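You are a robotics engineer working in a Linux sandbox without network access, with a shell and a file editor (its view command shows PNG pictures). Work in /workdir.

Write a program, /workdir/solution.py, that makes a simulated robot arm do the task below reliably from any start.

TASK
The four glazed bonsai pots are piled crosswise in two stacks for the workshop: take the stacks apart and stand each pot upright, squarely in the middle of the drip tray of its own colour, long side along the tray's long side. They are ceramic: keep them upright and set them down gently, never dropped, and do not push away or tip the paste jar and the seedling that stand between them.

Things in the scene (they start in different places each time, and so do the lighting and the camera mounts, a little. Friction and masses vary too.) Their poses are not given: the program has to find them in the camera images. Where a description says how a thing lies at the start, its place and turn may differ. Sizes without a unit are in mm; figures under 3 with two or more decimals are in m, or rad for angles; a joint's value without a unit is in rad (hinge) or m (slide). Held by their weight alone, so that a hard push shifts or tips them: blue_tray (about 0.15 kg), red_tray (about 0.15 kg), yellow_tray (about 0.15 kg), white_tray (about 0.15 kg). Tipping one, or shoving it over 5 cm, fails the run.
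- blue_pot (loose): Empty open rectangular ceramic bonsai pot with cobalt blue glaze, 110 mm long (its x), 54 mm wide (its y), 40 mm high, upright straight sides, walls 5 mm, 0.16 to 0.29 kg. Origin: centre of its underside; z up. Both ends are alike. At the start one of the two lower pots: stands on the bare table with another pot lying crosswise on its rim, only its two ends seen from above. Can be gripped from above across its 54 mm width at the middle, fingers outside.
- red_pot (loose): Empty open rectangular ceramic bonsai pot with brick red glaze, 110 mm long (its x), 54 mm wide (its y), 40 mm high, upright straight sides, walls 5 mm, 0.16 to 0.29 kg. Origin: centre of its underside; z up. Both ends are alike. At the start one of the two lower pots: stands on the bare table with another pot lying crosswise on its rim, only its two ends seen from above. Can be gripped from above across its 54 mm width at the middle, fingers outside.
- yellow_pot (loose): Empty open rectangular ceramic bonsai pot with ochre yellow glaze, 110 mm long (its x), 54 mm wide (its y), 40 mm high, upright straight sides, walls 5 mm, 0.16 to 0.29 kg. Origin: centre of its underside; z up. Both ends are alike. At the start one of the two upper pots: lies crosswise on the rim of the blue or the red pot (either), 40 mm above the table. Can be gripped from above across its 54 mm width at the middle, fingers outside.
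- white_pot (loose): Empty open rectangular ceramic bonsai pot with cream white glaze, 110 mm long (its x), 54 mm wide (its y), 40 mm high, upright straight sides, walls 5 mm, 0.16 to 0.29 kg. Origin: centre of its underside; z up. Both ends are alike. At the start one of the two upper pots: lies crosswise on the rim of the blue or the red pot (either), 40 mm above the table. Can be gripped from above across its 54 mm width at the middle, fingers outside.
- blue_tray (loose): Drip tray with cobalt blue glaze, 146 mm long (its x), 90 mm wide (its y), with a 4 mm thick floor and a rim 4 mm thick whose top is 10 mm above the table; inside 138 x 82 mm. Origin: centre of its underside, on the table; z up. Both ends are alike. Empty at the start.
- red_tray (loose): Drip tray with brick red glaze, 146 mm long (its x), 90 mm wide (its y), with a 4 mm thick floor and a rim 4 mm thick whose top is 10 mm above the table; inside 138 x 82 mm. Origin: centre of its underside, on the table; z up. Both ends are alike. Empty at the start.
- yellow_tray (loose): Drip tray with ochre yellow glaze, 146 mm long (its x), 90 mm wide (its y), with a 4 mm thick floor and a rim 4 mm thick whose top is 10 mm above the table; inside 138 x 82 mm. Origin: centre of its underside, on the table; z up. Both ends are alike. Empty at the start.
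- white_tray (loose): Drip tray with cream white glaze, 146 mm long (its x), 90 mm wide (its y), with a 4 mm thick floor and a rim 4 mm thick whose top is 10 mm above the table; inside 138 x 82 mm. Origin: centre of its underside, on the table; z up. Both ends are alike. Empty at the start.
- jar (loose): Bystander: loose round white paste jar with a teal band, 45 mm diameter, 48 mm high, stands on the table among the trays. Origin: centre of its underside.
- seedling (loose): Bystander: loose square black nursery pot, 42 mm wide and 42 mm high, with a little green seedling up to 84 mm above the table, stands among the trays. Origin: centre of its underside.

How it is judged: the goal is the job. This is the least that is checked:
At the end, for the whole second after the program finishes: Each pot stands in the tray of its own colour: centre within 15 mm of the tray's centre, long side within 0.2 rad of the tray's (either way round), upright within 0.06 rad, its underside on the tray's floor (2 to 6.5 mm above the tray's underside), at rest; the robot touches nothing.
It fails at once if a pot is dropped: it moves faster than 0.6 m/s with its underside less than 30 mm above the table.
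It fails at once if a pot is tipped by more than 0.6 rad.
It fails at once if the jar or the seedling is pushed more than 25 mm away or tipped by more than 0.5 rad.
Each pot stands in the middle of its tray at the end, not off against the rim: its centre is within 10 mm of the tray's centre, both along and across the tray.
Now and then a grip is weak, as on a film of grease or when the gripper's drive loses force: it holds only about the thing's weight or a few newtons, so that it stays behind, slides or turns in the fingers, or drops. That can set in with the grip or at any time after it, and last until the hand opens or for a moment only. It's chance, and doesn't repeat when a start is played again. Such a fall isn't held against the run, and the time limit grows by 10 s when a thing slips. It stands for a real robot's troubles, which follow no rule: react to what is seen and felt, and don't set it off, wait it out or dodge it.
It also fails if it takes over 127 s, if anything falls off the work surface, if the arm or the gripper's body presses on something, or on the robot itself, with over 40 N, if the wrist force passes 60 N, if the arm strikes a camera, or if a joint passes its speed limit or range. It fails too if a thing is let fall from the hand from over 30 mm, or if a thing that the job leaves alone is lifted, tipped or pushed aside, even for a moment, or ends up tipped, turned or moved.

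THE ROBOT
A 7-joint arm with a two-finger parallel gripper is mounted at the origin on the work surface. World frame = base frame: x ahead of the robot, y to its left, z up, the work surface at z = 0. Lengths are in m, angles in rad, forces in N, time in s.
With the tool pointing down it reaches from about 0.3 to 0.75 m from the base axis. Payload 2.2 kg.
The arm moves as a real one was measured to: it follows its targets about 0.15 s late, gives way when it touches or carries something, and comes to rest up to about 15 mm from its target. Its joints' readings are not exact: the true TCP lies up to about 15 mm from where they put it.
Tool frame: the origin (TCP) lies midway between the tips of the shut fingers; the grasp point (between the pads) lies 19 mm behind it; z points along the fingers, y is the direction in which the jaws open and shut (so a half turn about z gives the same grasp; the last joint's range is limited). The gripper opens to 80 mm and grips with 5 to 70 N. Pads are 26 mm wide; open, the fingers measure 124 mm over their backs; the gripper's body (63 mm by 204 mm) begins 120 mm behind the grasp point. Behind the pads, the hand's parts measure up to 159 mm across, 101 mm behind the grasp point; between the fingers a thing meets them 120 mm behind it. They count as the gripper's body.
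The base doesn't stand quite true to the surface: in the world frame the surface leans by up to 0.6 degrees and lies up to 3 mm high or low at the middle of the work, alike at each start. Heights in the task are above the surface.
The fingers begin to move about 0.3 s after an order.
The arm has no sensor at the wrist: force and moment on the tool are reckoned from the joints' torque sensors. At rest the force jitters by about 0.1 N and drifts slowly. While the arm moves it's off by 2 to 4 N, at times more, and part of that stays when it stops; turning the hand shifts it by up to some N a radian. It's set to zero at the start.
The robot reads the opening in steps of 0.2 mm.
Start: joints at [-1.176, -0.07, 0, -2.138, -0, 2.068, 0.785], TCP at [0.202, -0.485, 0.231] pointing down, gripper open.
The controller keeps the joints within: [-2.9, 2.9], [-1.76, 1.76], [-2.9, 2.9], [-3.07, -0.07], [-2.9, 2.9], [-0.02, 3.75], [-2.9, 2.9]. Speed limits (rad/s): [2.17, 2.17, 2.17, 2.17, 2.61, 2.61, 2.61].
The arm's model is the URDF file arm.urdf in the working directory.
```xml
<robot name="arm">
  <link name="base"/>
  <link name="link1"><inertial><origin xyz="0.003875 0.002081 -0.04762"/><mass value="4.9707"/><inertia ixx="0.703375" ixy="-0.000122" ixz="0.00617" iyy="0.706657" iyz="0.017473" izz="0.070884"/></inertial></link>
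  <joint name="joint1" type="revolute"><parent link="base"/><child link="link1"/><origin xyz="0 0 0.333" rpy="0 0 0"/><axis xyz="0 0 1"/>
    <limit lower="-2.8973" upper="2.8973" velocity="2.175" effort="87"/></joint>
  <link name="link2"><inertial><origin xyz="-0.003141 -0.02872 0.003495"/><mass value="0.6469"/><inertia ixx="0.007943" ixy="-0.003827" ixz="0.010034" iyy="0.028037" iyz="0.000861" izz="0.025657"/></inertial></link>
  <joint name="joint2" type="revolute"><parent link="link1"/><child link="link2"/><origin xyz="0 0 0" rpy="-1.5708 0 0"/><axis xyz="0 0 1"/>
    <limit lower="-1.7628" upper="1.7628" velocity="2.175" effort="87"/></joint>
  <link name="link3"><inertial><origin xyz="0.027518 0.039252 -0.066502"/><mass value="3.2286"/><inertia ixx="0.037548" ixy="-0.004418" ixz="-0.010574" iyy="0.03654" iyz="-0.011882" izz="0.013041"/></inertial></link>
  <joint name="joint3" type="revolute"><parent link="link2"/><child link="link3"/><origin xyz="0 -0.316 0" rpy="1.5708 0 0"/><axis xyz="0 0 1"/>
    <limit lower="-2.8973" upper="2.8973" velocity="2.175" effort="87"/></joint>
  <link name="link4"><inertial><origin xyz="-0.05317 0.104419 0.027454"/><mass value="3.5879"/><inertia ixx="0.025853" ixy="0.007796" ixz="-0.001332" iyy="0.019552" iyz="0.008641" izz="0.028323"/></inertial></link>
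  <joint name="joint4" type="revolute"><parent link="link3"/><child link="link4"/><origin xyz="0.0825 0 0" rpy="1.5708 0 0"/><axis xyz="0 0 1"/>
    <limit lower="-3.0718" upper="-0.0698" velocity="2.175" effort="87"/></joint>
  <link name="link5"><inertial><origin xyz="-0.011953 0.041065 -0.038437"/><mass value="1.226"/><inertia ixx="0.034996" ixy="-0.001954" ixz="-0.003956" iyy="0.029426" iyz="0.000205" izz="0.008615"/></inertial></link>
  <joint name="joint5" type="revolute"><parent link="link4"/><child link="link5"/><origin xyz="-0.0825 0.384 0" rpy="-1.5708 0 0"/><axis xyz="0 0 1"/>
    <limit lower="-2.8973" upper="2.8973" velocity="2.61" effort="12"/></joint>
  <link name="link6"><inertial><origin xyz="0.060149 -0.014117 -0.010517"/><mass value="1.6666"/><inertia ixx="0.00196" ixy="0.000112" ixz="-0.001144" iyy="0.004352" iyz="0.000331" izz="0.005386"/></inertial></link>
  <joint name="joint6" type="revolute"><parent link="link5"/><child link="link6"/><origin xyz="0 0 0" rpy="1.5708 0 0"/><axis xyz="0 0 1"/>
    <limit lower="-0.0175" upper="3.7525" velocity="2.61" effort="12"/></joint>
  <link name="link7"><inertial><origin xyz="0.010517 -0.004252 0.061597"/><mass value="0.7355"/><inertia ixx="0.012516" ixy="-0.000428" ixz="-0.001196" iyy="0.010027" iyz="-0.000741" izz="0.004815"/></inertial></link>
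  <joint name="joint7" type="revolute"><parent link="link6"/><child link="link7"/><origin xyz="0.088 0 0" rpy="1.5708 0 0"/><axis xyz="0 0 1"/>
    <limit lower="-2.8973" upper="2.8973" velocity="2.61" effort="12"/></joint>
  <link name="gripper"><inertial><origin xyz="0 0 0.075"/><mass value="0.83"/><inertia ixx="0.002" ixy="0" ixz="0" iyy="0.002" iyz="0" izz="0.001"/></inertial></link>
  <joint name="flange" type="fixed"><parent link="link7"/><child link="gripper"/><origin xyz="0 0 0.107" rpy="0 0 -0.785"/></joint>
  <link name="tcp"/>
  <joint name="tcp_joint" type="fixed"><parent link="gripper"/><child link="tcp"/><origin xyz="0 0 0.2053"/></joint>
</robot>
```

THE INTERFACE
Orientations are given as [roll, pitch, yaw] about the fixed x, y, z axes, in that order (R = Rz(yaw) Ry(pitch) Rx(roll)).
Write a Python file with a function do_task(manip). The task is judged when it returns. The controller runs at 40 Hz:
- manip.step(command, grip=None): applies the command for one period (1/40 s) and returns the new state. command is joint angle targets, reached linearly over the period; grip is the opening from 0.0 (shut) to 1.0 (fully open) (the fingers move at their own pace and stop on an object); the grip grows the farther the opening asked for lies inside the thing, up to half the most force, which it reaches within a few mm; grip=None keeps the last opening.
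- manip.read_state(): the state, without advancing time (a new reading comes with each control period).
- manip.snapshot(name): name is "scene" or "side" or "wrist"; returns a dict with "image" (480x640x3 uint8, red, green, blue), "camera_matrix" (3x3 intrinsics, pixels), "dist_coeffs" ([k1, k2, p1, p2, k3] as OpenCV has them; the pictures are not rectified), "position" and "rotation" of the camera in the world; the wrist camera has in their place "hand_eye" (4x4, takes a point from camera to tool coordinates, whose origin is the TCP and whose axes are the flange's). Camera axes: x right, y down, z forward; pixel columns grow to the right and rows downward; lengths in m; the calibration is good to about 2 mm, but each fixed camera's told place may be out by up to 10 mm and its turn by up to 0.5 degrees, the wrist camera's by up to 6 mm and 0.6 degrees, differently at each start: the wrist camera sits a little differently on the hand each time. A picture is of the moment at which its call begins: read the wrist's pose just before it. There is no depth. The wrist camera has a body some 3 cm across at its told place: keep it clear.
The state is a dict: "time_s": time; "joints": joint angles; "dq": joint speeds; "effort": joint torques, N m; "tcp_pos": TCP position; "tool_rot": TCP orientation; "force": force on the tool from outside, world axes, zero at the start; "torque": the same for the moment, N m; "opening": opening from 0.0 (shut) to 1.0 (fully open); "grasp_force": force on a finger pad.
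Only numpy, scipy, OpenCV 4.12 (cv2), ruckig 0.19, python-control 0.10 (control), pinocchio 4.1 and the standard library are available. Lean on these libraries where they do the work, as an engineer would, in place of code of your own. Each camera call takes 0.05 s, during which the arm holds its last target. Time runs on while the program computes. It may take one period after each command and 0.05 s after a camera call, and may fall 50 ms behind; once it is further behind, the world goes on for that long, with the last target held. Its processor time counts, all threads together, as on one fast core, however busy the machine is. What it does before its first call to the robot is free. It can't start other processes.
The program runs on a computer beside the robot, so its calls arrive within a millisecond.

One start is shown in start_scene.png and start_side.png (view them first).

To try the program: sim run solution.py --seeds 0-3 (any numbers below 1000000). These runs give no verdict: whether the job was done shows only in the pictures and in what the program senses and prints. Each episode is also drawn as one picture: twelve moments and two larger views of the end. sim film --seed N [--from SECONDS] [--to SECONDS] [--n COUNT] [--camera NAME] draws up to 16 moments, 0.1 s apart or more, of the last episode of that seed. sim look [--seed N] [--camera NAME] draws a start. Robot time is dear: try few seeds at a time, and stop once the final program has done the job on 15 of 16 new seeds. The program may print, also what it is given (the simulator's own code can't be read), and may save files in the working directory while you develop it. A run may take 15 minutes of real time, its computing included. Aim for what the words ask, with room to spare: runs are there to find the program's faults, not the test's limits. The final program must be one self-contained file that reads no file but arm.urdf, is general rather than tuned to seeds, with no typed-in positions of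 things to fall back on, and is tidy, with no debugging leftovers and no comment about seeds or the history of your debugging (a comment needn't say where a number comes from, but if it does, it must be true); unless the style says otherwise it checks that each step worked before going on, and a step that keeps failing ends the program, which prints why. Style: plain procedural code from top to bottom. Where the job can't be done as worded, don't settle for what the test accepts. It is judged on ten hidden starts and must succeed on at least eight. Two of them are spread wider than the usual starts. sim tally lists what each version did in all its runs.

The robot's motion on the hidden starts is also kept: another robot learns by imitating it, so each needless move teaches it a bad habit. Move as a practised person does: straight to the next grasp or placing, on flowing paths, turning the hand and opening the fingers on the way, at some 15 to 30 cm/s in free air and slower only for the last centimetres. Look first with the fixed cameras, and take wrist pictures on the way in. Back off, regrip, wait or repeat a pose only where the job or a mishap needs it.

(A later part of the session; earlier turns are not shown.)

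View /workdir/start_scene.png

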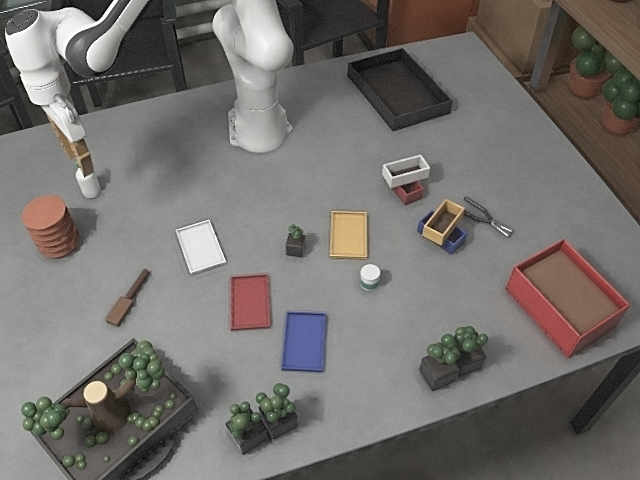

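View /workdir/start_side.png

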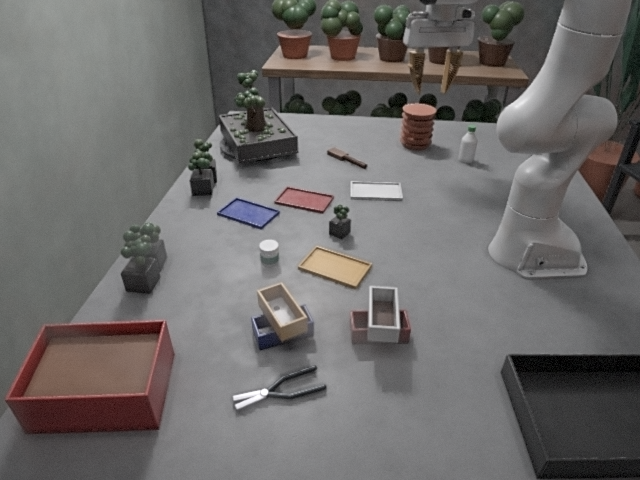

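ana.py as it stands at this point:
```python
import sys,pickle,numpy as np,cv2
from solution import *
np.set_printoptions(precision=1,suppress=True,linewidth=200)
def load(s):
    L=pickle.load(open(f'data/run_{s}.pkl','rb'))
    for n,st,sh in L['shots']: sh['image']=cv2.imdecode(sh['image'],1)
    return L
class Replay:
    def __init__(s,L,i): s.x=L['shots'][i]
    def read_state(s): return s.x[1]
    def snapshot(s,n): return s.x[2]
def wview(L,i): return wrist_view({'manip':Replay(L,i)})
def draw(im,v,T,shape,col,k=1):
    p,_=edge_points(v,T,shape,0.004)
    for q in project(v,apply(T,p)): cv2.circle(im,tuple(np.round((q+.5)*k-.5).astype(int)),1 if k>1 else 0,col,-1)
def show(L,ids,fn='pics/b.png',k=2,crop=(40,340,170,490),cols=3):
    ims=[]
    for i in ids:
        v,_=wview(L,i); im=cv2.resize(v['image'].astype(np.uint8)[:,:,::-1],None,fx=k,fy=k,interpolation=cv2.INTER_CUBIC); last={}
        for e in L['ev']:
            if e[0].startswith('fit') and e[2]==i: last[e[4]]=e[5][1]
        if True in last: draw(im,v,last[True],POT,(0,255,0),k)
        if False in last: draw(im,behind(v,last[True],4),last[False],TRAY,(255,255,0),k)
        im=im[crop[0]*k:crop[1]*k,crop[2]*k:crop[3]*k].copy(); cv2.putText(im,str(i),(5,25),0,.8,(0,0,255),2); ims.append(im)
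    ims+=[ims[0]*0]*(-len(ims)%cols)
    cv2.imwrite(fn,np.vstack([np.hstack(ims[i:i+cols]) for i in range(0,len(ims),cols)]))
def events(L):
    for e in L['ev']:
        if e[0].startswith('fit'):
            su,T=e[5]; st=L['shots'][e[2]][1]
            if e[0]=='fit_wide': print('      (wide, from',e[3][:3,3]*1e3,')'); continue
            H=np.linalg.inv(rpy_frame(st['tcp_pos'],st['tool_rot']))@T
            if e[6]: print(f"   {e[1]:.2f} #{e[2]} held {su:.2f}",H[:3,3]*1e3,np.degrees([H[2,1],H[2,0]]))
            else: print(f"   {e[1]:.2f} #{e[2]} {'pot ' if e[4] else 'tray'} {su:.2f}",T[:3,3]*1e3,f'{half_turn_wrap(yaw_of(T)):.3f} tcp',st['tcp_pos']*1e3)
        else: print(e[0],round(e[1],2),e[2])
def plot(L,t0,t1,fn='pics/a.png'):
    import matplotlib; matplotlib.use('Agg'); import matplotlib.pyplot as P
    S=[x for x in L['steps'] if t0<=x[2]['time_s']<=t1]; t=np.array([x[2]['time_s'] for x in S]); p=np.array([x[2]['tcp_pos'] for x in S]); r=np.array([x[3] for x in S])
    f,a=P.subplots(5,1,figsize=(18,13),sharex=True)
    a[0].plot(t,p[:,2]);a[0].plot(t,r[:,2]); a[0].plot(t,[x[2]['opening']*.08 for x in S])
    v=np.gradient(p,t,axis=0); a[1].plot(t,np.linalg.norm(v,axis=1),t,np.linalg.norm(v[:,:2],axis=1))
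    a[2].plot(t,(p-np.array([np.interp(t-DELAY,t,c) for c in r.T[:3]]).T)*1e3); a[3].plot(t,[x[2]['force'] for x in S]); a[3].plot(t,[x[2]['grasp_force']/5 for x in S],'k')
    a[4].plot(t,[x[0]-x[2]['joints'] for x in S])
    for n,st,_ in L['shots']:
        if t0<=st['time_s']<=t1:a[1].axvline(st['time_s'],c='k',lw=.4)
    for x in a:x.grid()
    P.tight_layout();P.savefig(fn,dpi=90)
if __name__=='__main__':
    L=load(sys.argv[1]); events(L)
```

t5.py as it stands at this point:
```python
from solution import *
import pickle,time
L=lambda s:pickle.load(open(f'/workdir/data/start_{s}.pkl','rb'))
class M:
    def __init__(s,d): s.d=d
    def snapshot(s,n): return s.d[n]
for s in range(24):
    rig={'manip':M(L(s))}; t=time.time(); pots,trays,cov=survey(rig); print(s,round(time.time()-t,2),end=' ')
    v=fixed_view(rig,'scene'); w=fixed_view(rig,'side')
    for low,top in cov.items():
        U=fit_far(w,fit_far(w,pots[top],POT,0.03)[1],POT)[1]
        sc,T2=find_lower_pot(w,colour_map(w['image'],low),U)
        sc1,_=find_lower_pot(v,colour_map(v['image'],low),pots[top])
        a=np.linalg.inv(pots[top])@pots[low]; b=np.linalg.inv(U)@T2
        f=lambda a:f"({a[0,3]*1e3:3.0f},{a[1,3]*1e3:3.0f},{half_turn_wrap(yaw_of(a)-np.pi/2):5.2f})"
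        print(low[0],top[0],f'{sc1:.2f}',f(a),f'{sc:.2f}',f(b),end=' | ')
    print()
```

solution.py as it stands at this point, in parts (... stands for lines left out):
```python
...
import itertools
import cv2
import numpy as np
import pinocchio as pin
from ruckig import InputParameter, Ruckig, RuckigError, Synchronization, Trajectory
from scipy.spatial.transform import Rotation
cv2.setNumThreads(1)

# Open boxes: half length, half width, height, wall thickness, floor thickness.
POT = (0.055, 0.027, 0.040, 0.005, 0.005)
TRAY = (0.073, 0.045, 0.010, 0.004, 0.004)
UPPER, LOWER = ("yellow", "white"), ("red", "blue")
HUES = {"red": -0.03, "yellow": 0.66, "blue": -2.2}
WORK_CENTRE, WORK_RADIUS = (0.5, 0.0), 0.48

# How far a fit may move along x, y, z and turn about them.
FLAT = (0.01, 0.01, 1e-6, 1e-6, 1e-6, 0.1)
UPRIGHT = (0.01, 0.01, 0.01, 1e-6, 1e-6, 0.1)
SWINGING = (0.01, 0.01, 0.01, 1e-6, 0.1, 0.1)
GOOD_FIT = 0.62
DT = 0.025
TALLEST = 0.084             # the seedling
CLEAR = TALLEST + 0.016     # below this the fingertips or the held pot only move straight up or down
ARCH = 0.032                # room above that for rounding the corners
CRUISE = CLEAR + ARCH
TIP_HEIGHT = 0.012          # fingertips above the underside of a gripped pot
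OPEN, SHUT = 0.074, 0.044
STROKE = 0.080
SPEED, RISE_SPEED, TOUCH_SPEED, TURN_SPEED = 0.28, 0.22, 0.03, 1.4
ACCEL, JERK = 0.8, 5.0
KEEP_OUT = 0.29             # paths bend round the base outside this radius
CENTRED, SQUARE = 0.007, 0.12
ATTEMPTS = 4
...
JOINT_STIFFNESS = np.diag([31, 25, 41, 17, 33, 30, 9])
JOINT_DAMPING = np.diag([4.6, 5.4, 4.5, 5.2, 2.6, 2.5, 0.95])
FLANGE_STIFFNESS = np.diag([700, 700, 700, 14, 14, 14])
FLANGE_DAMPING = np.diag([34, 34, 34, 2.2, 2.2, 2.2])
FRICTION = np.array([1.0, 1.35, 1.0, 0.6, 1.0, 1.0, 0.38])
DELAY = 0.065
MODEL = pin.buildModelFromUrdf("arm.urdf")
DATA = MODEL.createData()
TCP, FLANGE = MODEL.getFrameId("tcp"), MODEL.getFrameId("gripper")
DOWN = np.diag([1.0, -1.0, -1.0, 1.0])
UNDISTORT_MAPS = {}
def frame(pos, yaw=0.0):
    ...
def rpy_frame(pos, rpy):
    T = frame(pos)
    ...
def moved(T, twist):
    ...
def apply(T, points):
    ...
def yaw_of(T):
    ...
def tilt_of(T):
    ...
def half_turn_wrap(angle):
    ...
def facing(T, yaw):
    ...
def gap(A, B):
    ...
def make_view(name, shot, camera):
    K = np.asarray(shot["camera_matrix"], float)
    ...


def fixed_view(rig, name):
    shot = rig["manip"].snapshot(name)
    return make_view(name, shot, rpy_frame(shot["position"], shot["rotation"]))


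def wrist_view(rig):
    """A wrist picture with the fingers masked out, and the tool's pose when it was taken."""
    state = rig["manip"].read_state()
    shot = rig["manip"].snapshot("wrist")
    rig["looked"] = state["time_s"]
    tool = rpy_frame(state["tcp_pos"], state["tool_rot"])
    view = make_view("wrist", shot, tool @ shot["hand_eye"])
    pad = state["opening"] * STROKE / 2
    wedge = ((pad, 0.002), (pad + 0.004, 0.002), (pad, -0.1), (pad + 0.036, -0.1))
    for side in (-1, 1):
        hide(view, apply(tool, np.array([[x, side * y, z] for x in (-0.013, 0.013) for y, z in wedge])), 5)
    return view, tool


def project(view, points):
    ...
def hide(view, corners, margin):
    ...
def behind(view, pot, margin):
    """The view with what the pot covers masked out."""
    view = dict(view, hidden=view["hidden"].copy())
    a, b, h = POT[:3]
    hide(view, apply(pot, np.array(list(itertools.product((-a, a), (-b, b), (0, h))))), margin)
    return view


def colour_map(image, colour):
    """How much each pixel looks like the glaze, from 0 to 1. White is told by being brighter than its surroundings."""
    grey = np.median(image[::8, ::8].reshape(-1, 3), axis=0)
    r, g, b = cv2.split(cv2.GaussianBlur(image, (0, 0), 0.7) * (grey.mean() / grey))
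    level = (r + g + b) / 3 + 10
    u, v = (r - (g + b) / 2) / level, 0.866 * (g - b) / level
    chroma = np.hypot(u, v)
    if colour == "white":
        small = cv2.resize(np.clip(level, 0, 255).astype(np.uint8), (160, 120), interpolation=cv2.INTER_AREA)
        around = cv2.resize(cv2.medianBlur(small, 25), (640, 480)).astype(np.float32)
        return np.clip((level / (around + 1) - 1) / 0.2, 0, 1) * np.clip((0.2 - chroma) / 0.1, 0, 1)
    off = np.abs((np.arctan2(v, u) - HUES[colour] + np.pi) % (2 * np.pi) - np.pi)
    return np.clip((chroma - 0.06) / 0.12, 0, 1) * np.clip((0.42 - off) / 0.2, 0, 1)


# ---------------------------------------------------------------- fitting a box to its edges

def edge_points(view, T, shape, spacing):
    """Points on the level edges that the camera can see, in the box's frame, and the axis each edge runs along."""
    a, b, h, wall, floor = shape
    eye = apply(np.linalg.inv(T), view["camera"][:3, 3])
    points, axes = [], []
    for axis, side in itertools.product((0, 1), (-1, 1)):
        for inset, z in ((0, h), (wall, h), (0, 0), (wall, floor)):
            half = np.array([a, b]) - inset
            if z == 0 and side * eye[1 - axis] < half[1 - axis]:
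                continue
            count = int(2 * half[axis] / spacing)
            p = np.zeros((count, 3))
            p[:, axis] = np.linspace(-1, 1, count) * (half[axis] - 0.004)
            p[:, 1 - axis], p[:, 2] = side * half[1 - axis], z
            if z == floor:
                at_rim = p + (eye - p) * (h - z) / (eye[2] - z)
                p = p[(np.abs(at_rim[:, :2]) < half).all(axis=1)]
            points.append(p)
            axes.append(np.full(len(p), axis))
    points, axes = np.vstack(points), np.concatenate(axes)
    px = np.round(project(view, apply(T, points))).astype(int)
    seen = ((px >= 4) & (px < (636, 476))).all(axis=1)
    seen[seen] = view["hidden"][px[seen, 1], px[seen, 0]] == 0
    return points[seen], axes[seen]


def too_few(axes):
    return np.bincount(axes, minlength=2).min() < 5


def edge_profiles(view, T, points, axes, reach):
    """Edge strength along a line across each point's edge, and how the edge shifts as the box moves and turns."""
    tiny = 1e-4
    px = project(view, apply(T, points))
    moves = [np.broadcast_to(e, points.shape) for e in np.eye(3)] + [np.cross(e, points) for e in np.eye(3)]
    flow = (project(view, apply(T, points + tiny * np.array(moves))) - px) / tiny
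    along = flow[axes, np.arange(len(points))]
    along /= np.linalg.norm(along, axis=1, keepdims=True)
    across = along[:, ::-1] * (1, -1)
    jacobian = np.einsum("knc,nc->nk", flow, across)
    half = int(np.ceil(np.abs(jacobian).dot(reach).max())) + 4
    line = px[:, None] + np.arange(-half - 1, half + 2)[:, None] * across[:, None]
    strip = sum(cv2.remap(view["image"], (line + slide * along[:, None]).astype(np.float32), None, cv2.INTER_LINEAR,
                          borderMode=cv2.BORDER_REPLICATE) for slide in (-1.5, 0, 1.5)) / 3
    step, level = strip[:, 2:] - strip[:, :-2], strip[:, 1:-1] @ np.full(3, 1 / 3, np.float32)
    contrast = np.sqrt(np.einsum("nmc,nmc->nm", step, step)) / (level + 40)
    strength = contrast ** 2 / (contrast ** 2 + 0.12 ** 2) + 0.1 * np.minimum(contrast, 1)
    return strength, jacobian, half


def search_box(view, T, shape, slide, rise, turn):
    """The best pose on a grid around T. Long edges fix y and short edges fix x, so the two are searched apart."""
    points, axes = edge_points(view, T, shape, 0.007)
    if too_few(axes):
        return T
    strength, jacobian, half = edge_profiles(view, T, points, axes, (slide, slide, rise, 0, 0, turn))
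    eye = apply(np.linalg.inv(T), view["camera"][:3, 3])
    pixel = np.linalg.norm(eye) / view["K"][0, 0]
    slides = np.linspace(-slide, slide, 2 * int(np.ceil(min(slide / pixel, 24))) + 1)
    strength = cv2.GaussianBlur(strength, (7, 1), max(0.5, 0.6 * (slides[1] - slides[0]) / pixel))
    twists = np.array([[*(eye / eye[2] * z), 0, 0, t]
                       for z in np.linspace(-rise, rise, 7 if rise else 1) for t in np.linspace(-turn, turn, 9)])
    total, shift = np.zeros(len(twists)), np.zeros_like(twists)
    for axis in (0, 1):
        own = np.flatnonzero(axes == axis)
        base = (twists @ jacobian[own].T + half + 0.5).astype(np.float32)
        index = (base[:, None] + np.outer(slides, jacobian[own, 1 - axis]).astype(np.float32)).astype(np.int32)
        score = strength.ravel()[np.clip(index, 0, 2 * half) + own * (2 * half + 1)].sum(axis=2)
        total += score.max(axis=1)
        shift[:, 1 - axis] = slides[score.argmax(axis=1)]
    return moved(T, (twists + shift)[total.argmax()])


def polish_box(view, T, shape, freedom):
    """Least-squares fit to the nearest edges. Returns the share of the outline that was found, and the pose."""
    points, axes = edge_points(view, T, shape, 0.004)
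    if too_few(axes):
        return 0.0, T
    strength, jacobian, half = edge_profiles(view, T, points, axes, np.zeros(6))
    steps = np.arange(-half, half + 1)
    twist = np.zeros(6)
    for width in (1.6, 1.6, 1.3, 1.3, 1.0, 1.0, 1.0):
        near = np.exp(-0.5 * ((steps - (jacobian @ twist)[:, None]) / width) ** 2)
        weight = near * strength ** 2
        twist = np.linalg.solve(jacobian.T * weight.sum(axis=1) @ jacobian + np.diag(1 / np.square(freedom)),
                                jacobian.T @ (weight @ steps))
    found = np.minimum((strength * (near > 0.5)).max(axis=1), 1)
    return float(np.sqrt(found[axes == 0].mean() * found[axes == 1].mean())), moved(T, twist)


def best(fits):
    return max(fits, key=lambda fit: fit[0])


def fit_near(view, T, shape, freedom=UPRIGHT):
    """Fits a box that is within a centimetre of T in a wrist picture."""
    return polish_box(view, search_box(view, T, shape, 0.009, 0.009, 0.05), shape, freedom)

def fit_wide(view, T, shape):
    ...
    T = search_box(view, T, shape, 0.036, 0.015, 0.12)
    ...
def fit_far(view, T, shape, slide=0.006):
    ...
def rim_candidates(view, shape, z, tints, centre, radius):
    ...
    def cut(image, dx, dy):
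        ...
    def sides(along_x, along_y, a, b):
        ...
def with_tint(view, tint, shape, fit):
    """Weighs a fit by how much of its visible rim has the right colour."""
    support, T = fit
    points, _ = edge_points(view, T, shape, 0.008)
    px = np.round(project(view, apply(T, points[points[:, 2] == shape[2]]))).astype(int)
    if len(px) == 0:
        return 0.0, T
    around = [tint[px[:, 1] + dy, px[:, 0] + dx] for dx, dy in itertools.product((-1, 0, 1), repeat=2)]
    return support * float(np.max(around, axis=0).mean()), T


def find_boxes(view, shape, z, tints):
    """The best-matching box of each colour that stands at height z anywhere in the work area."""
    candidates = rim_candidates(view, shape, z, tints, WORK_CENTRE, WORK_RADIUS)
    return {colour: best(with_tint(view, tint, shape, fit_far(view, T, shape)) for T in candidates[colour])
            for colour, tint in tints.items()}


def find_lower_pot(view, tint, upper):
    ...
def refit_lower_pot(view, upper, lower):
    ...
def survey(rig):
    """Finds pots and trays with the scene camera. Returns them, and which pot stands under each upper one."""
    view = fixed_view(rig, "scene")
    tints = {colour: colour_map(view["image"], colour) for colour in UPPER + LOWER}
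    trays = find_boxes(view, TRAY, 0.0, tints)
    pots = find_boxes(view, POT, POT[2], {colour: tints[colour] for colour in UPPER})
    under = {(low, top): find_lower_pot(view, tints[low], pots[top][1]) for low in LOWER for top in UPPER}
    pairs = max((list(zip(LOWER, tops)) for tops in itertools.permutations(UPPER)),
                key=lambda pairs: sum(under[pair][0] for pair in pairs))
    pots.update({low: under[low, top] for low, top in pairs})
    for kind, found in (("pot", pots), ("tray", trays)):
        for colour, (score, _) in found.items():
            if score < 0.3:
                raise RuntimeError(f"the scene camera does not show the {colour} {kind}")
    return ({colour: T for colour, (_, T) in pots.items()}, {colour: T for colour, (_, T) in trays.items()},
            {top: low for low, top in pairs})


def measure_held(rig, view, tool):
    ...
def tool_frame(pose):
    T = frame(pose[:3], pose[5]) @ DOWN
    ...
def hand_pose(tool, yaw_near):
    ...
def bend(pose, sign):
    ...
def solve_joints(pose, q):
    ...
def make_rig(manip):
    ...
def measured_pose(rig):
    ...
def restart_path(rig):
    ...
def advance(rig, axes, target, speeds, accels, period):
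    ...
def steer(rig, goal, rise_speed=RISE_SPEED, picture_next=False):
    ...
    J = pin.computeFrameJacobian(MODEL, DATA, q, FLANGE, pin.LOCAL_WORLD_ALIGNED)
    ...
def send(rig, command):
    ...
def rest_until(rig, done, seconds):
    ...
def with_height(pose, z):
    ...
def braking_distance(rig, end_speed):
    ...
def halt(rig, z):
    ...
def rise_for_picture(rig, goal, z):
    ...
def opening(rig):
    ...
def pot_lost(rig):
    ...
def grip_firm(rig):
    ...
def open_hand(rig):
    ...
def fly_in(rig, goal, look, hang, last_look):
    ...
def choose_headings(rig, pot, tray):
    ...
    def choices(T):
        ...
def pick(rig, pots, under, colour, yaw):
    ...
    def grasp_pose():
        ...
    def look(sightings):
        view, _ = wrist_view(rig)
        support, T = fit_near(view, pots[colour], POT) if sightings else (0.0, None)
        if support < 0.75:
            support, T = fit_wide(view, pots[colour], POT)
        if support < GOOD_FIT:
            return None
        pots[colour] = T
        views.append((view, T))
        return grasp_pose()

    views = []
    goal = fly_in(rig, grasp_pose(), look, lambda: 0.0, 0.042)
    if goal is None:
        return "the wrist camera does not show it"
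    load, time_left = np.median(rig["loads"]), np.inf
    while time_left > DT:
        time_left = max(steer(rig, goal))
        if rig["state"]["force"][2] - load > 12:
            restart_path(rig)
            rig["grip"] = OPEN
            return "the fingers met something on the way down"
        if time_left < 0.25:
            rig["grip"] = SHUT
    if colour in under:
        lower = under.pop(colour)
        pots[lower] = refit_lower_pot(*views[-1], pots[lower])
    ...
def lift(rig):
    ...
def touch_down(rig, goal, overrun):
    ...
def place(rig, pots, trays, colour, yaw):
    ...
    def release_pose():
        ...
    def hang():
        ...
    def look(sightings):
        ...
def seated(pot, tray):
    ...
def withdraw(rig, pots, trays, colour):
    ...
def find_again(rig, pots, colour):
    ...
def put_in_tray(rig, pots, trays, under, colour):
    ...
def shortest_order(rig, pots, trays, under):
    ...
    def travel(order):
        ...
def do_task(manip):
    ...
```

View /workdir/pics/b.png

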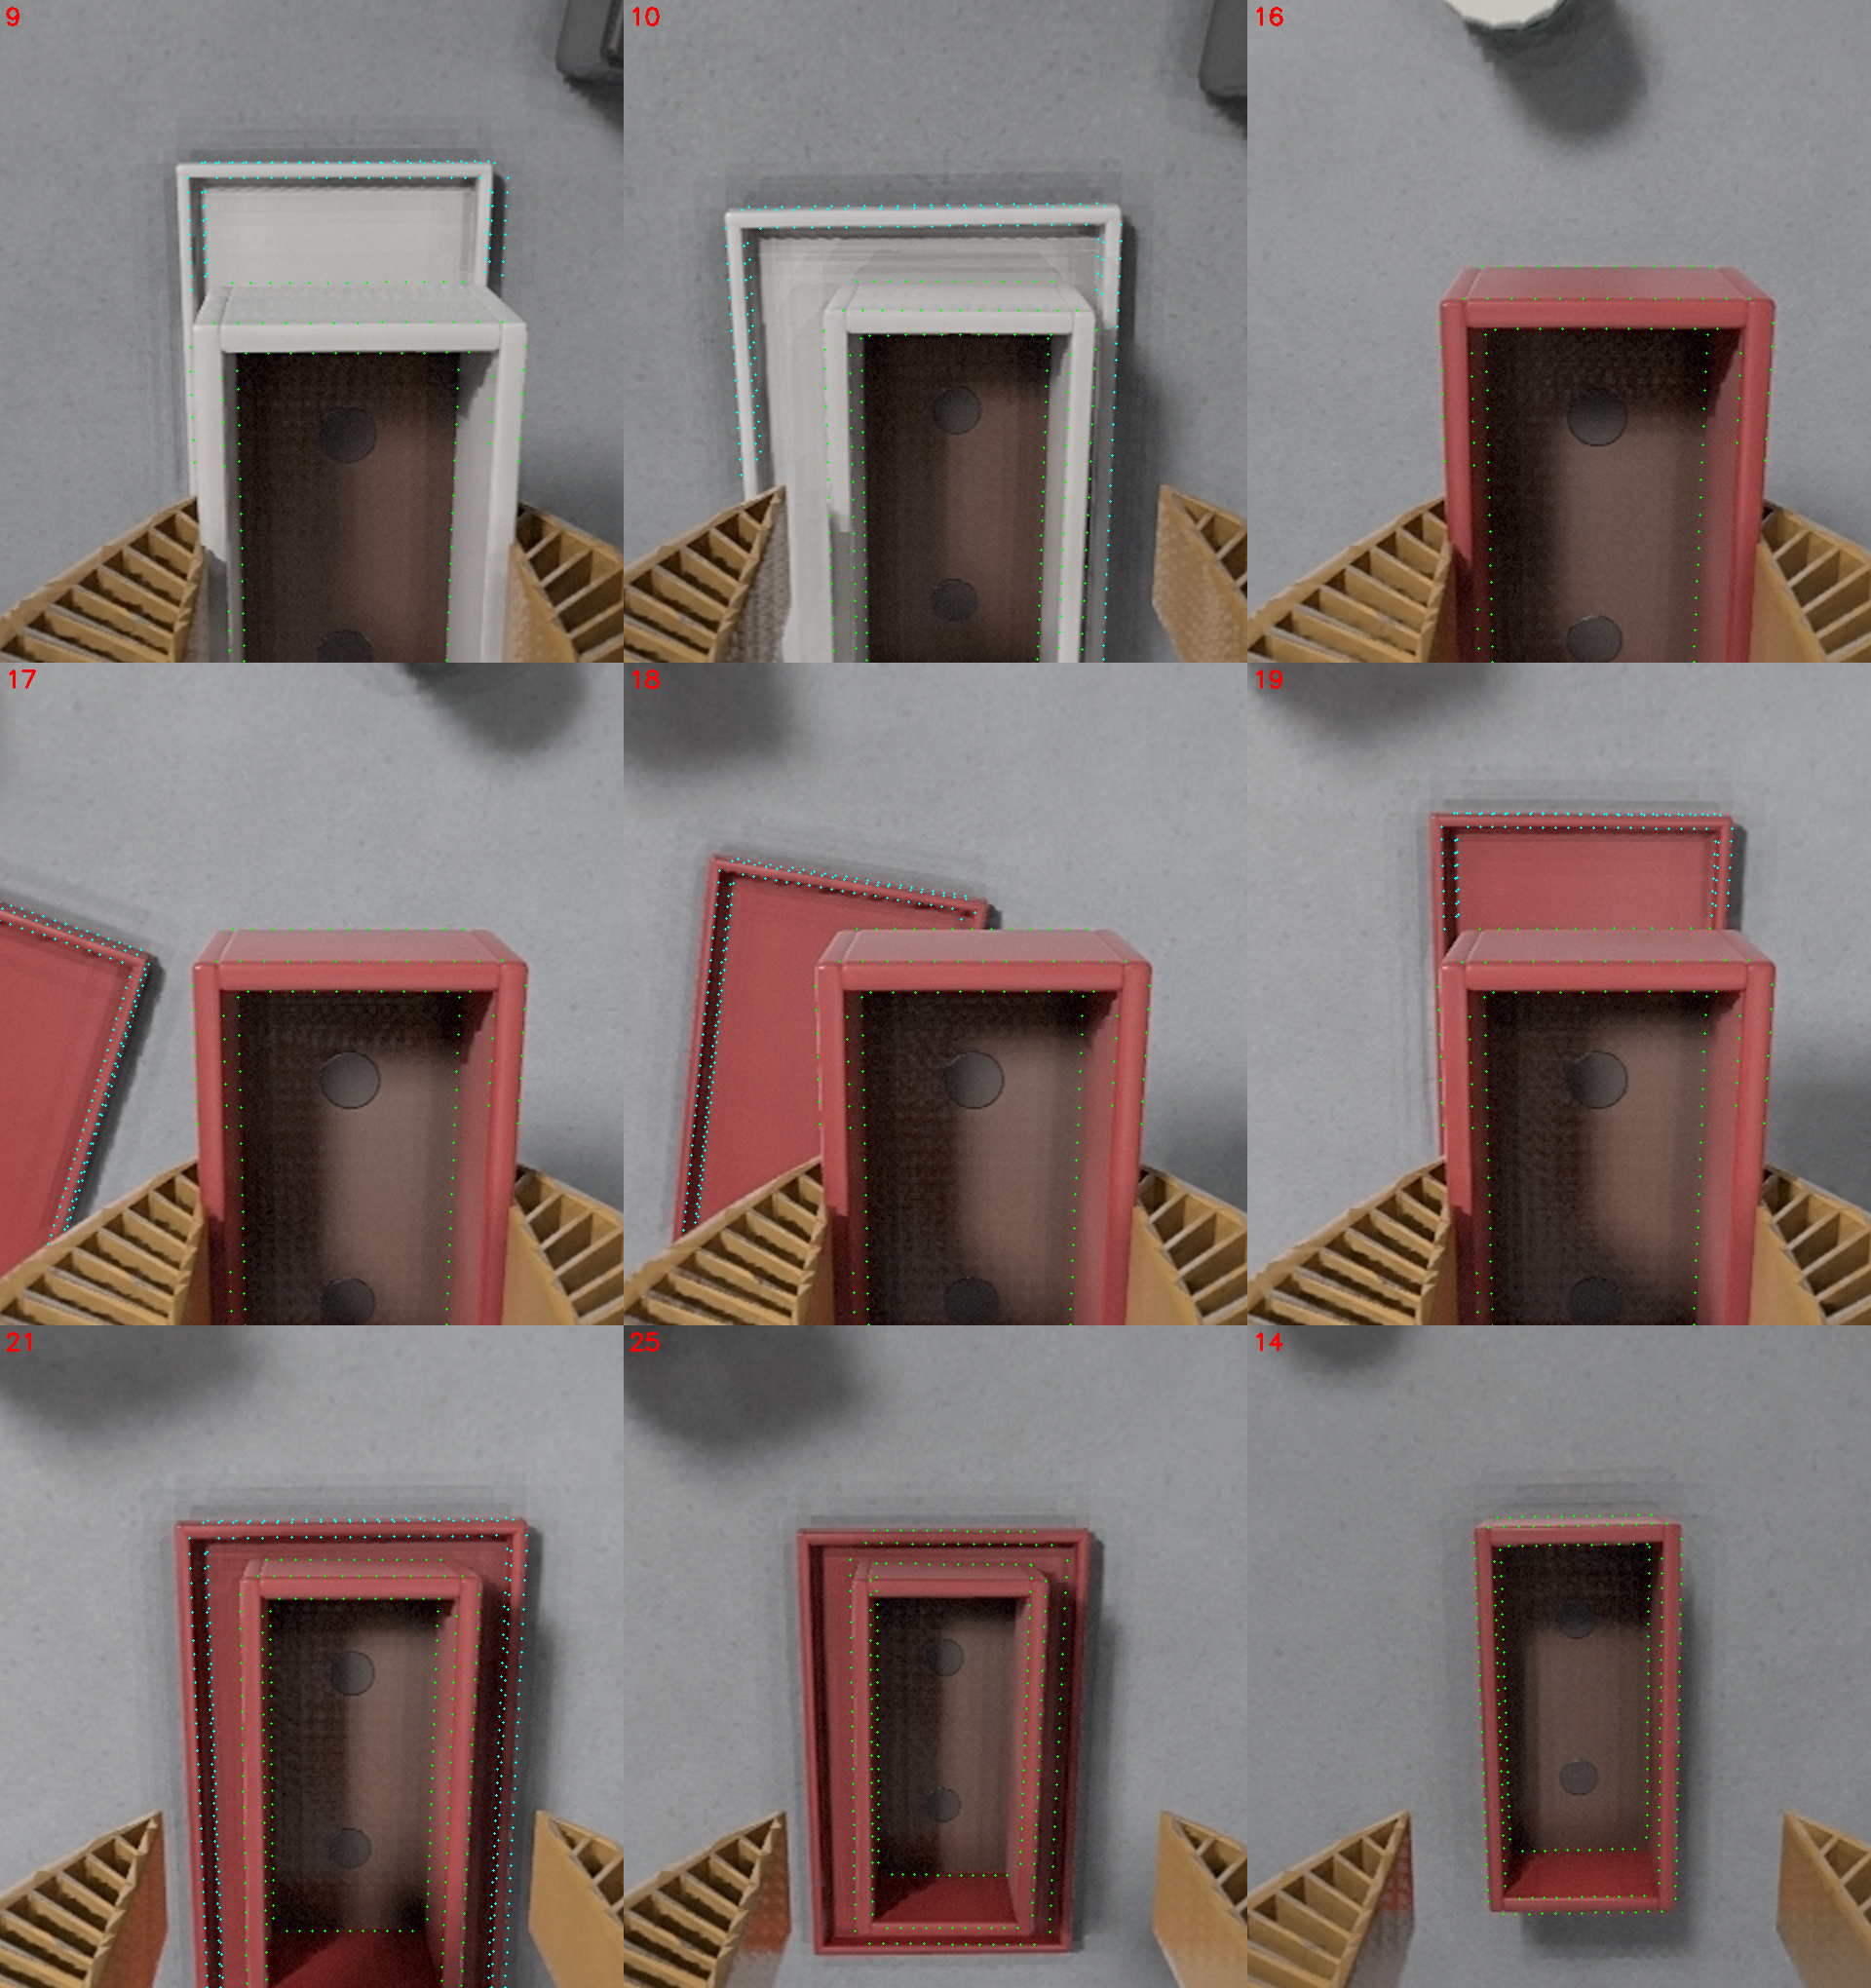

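```bash
cd /workdir; cp solution.py v1.py; python - <<'E'
s=open('solution.py').read()
def R(a,b):
    global s
    assert s.count(a)>=1,a
    s=s.replace(a,b)
R('''WORK_CENTRE,''','''# Mixes of red, green and blue in which each glaze is bright, and the table, the pots' floors and other glazes are not.
MIXES = {"red": (1, -1.5, 0.5), "yellow": (0.2, 0.8, -1), "blue": (-0.5, -0.5, 1), "white": (0, 0.5, 0.5)}
WORK_CENTRE,''')
R('''def colour_map(''','''def in_colour(view, colour):
    """The view, ready for fitting things of one glaze."""
    return dict(view, glaze=cv2.transform(view["image"], np.array([MIXES[colour]])))


def colour_map(''')
a=s.index('def edge_points'); b=s.index('def best(')
s=s[:a]+'''def edge_points(view, T, shape, spacing):
    """Points on the level edges that the camera can see, in the box's frame.

    With them come the axis each edge runs along, and a weight whose sign tells on which side the glaze is brighter.
    """
    a, b, h, wall, floor = shape
    eye = apply(np.linalg.inv(T), view["camera"][:3, 3])
    rows = []
    for axis, side in itertools.product((0, 1), (-1, 1)):
        outside_seen = side * eye[1 - axis] > (b, a)[axis]
        edges = [(0, h, -0.3), (0, 0, -0.7)] if outside_seen else [(0, h, -1.0)]
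        edges += [(wall, h, 0.8), (wall, floor, 0.8)] if shape == POT else [(wall, h, 0.6)]
        for inset, z, weight in edges:
            half = np.array([a, b]) - inset
            p = np.tile([0.0, 0.0, z, axis, side * weight], (int(2 * half[axis] / spacing), 1))
            p[:, axis] = np.linspace(-1, 1, len(p)) * (half[axis] - 0.004)
            p[:, 1 - axis] = side * half[1 - axis]
            if z == floor:
                at_rim = p[:, :2] + (eye[:2] - p[:, :2]) * (h - z) / (eye[2] - z)
                p = p[(np.abs(at_rim) < half).all(axis=1)]
            rows.append(p)
    rows = np.vstack(rows)
    px = np.round(project(view, apply(T, rows[:, :3]))).astype(int)
    seen = ((px >= 4) & (px < (636, 476))).all(axis=1)
    seen[seen] = view["hidden"][px[seen, 1], px[seen, 0]] == 0
    return rows[seen, :3], rows[seen, 3].astype(int), rows[seen, 4]


def too_few(axes):
    return np.bincount(axes, minlength=2).min() < 4


def edge_profiles(view, T, points, axes, weights, reach):
    """Edge strength along a line across each point's edge, and how the edge shifts as the box moves and turns."""
    tiny, each = 1e-4, np.arange(len(points))
    px = project(view, apply(T, points))
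    moves = [np.broadcast_to(e, points.shape) for e in np.eye(3)] + [np.cross(e, points) for e in np.eye(3)]
    flow = (project(view, apply(T, points + tiny * np.array(moves))) - px) / tiny
    along = flow[axes, each] / np.linalg.norm(flow[axes, each], axis=1, keepdims=True)
    across = along[:, ::-1] * (1, -1)
    across *= np.sign(weights * (across * flow[1 - axes, each]).sum(axis=1))[:, None]
    jacobian = np.einsum("knc,nc->nk", flow, across)
    half = int(np.ceil(np.abs(jacobian).dot(reach).max())) + 4
    line = px[:, None] + np.arange(-half - 1, half + 2)[:, None] * across[:, None]
    strip = sum(cv2.remap(view["glaze"], (line + slide * along[:, None]).astype(np.float32), None, cv2.INTER_LINEAR,
                          borderMode=cv2.BORDER_REPLICATE) for slide in (-2, 0, 2)) / 3
    level = cv2.dilate(np.maximum(strip, 0), np.ones((1, 7), np.uint8))[:, 1:-1]
    contrast = np.clip((strip[:, 2:] - strip[:, :-2]) / (level + 40), 0, 1)
    return contrast ** 2 / (contrast ** 2 + 0.1 ** 2) + 0.8 * contrast, jacobian, half


def search_box(view, T, shape, slide, rise, turn):
    """The best pose on a grid around T. Long edges fix y and short edges fix x, so the two are searched apart."""
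    points, axes, weights = edge_points(view, T, shape, 0.006)
    if too_few(axes):
        return T
    strength, jacobian, half = edge_profiles(view, T, points, axes, weights, (slide, slide, rise, 0, 0, turn))
    eye = apply(np.linalg.inv(T), view["camera"][:3, 3])
    pixel = np.linalg.norm(eye) / view["K"][0, 0]
    slides = np.linspace(-slide, slide, 2 * int(np.ceil(min(slide / pixel, 24))) + 1)
    strength = cv2.GaussianBlur(strength * np.abs(weights, dtype=np.float32)[:, None], (7, 1),
                                max(0.5, 0.6 * (slides[1] - slides[0]) / pixel))
    twists = np.array([[*(eye / eye[2] * z), 0, 0, t]
                       for z in np.linspace(-rise, rise, 7 if rise else 1) for t in np.linspace(-turn, turn, 9)])
    total, shift = np.zeros(len(twists)), np.zeros_like(twists)
    for axis in (0, 1):
        own = np.flatnonzero(axes == axis)
        base = (twists @ jacobian[own].T + half + 0.5).astype(np.float32)
        index = (base[:, None] + np.outer(slides, jacobian[own, 1 - axis]).astype(np.float32)).astype(np.int32)
        score = strength.ravel()[np.clip(index, 0, 2 * half) + own * (2 * half + 1)].sum(axis=2)
        total += score.max(axis=1)
        shift[:, 1 - axis] = slides[score.argmax(axis=1)]
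    return moved(T, (twists + shift)[total.argmax()])


def polish_box(view, T, shape, freedom):
    """Least-squares fit to the nearest edges. Returns how well the edges bear it out, and the pose."""
    points, axes, weights = edge_points(view, T, shape, 0.004)
    if too_few(axes):
        return 0.0, T
    strength, jacobian, half = edge_profiles(view, T, points, axes, weights, np.zeros(6))
    steps, weights, twist = np.arange(-half, half + 1), np.abs(weights), np.zeros(6)
    for width in (1.6, 1.6, 1.6, 1.3, 1.3, 1.3, 1.0, 1.0):
        near = np.exp(-0.5 * ((steps - (jacobian @ twist)[:, None]) / width) ** 2)
        pull = near * strength ** 3 * weights[:, None]
        twist = np.linalg.solve(jacobian.T * pull.sum(axis=1) @ jacobian + np.diag(1 / np.square(freedom)),
                                jacobian.T @ (pull @ steps))
    found = (strength * (near > 0.5)).max(axis=1)
    along, across = (np.average(found[axes == axis], weights=weights[axes == axis]) for axis in (0, 1))
    return float(np.sqrt(along * across)), moved(T, twist)


'''+s[b:]
R('points, _ = edge_points','points, _, _ = edge_points')
R('''with_tint(view, tint, shape, fit_far(view, T, shape)) for T in candidates[colour])
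            for colour, tint in tints.items()}''','''with_tint(view, tint, shape, fit_far(views[colour], T, shape)) for T in candidates[colour])
            for colour, tint in tints.items()}''')
R('''WORK_CENTRE, WORK_RADIUS)
''','''WORK_CENTRE, WORK_RADIUS)
    views = {colour: in_colour(view, colour) for colour in tints}
''')
R('find_lower_pot(view, tints[low], pots[top][1]) for low in LOWER for top in UPPER}','find_lower_pot(in_colour(view, low), tints[low], pots[top][1])\n             for low in LOWER for top in UPPER}')
R('''def wrist_view(rig):''','def wrist_view(rig, colour):')
R('''    return view, tool
''','''    return in_colour(view, colour), tool
''')
R('wrist_view(rig)','wrist_view(rig, colour)')
R('''        pots[lower] = refit_lower_pot(*views[-1], pots[lower])''','''        pots[lower] = refit_lower_pot(in_colour(views[-1], lower), pots[colour], pots[lower])''')
R('views.append((view, T))','views.append(view)')
R('lift(rig)','lift(rig, colour)')
open('solution.py','w').write(s)
s=open('ana.py').read()
R("def wview(L,i): return wrist_view({'manip':Replay(L,i)})","def wview(L,i,c='white'): return wrist_view({'manip':Replay(L,i)},c)")
R('p,_=edge','p,_,_=edge')
open('ana.py','w').write(s)
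E
cat > t7.py <<'E'
from ana import *
import time
L=load(3); col=None; ev=[]
for e in L['ev']:
    if e[0] in('pick','place'): col=e[2][0]
    if e[0]=='fit_near':
        v,tool=wview(L,e[2],col); 
        if e[2] in (4,23,26,28): continue
        if not e[4]: v=behind(v,last,4)
        t=time.time(); r=fit_near(v,e[3],POT if e[4] else TRAY,SWINGING if e[6] else UPRIGHT)
        if not e[6]: r=fit_wide(v,r[1],POT if e[4] else TRAY)
        if e[4]: last=r[1]
        e=e[:5]+(r,)+e[6:]
    ev.append(e)
L['ev']=ev; events(L); show(L,[9,10,16,17,18,19,21,25,14],k=2,crop=(30,370,160,480))
E
python t7.py | grep -v wide
sed -i 's/fit_far(w,fit_far(w,pots\[top\]/fit_far(in_colour(w,top),fit_far(in_colour(w,top),pots[top]/; s/find_lower_pot(w,/find_lower_pot(in_colour(w,low),/; s/find_lower_pot(v,/find_lower_pot(in_colour(v,low),/' t5.py; python t5.py
```

View /workdir/pics/b.png

```text
Traceback (most recent call last):
  File "/workdir/t7.py", line 1, in <module>
    from ana import *
  File "/workdir/ana.py", line 2, in <module>
    from solution import *
  File "/workdir/solution.py", line 344
    MIXES = {"red": (1, -1.5, 0.5), "yellow": (0.2, 0.8, -1), "blue": (-0.5, -0.5, 1), "white": (0, 0.5, 0.5)}
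            ^^^^^^^^^^^^^^^^^^^^^^^^^^^^^^^^^^^^^^^^^^^^^^^^^^^^^^^^^^^^^^^^^^^^^^^^^^^^^^^^^^^^^^^^^^^^^^^^^^
SyntaxError: invalid syntax. Perhaps you forgot a comma?
Traceback (most recent call last):
  File "/workdir/t5.py", line 1, in <module>
    from solution import *
  File "/workdir/solution.py", line 344
    MIXES = {"red": (1, -1.5, 0.5), "yellow": (0.2, 0.8, -1), "blue": (-0.5, -0.5, 1), "white": (0, 0.5, 0.5)}
            ^^^^^^^^^^^^^^^^^^^^^^^^^^^^^^^^^^^^^^^^^^^^^^^^^^^^^^^^^^^^^^^^^^^^^^^^^^^^^^^^^^^^^^^^^^^^^^^^^^
SyntaxError: invalid syntax. Perhaps you forgot a comma?
```

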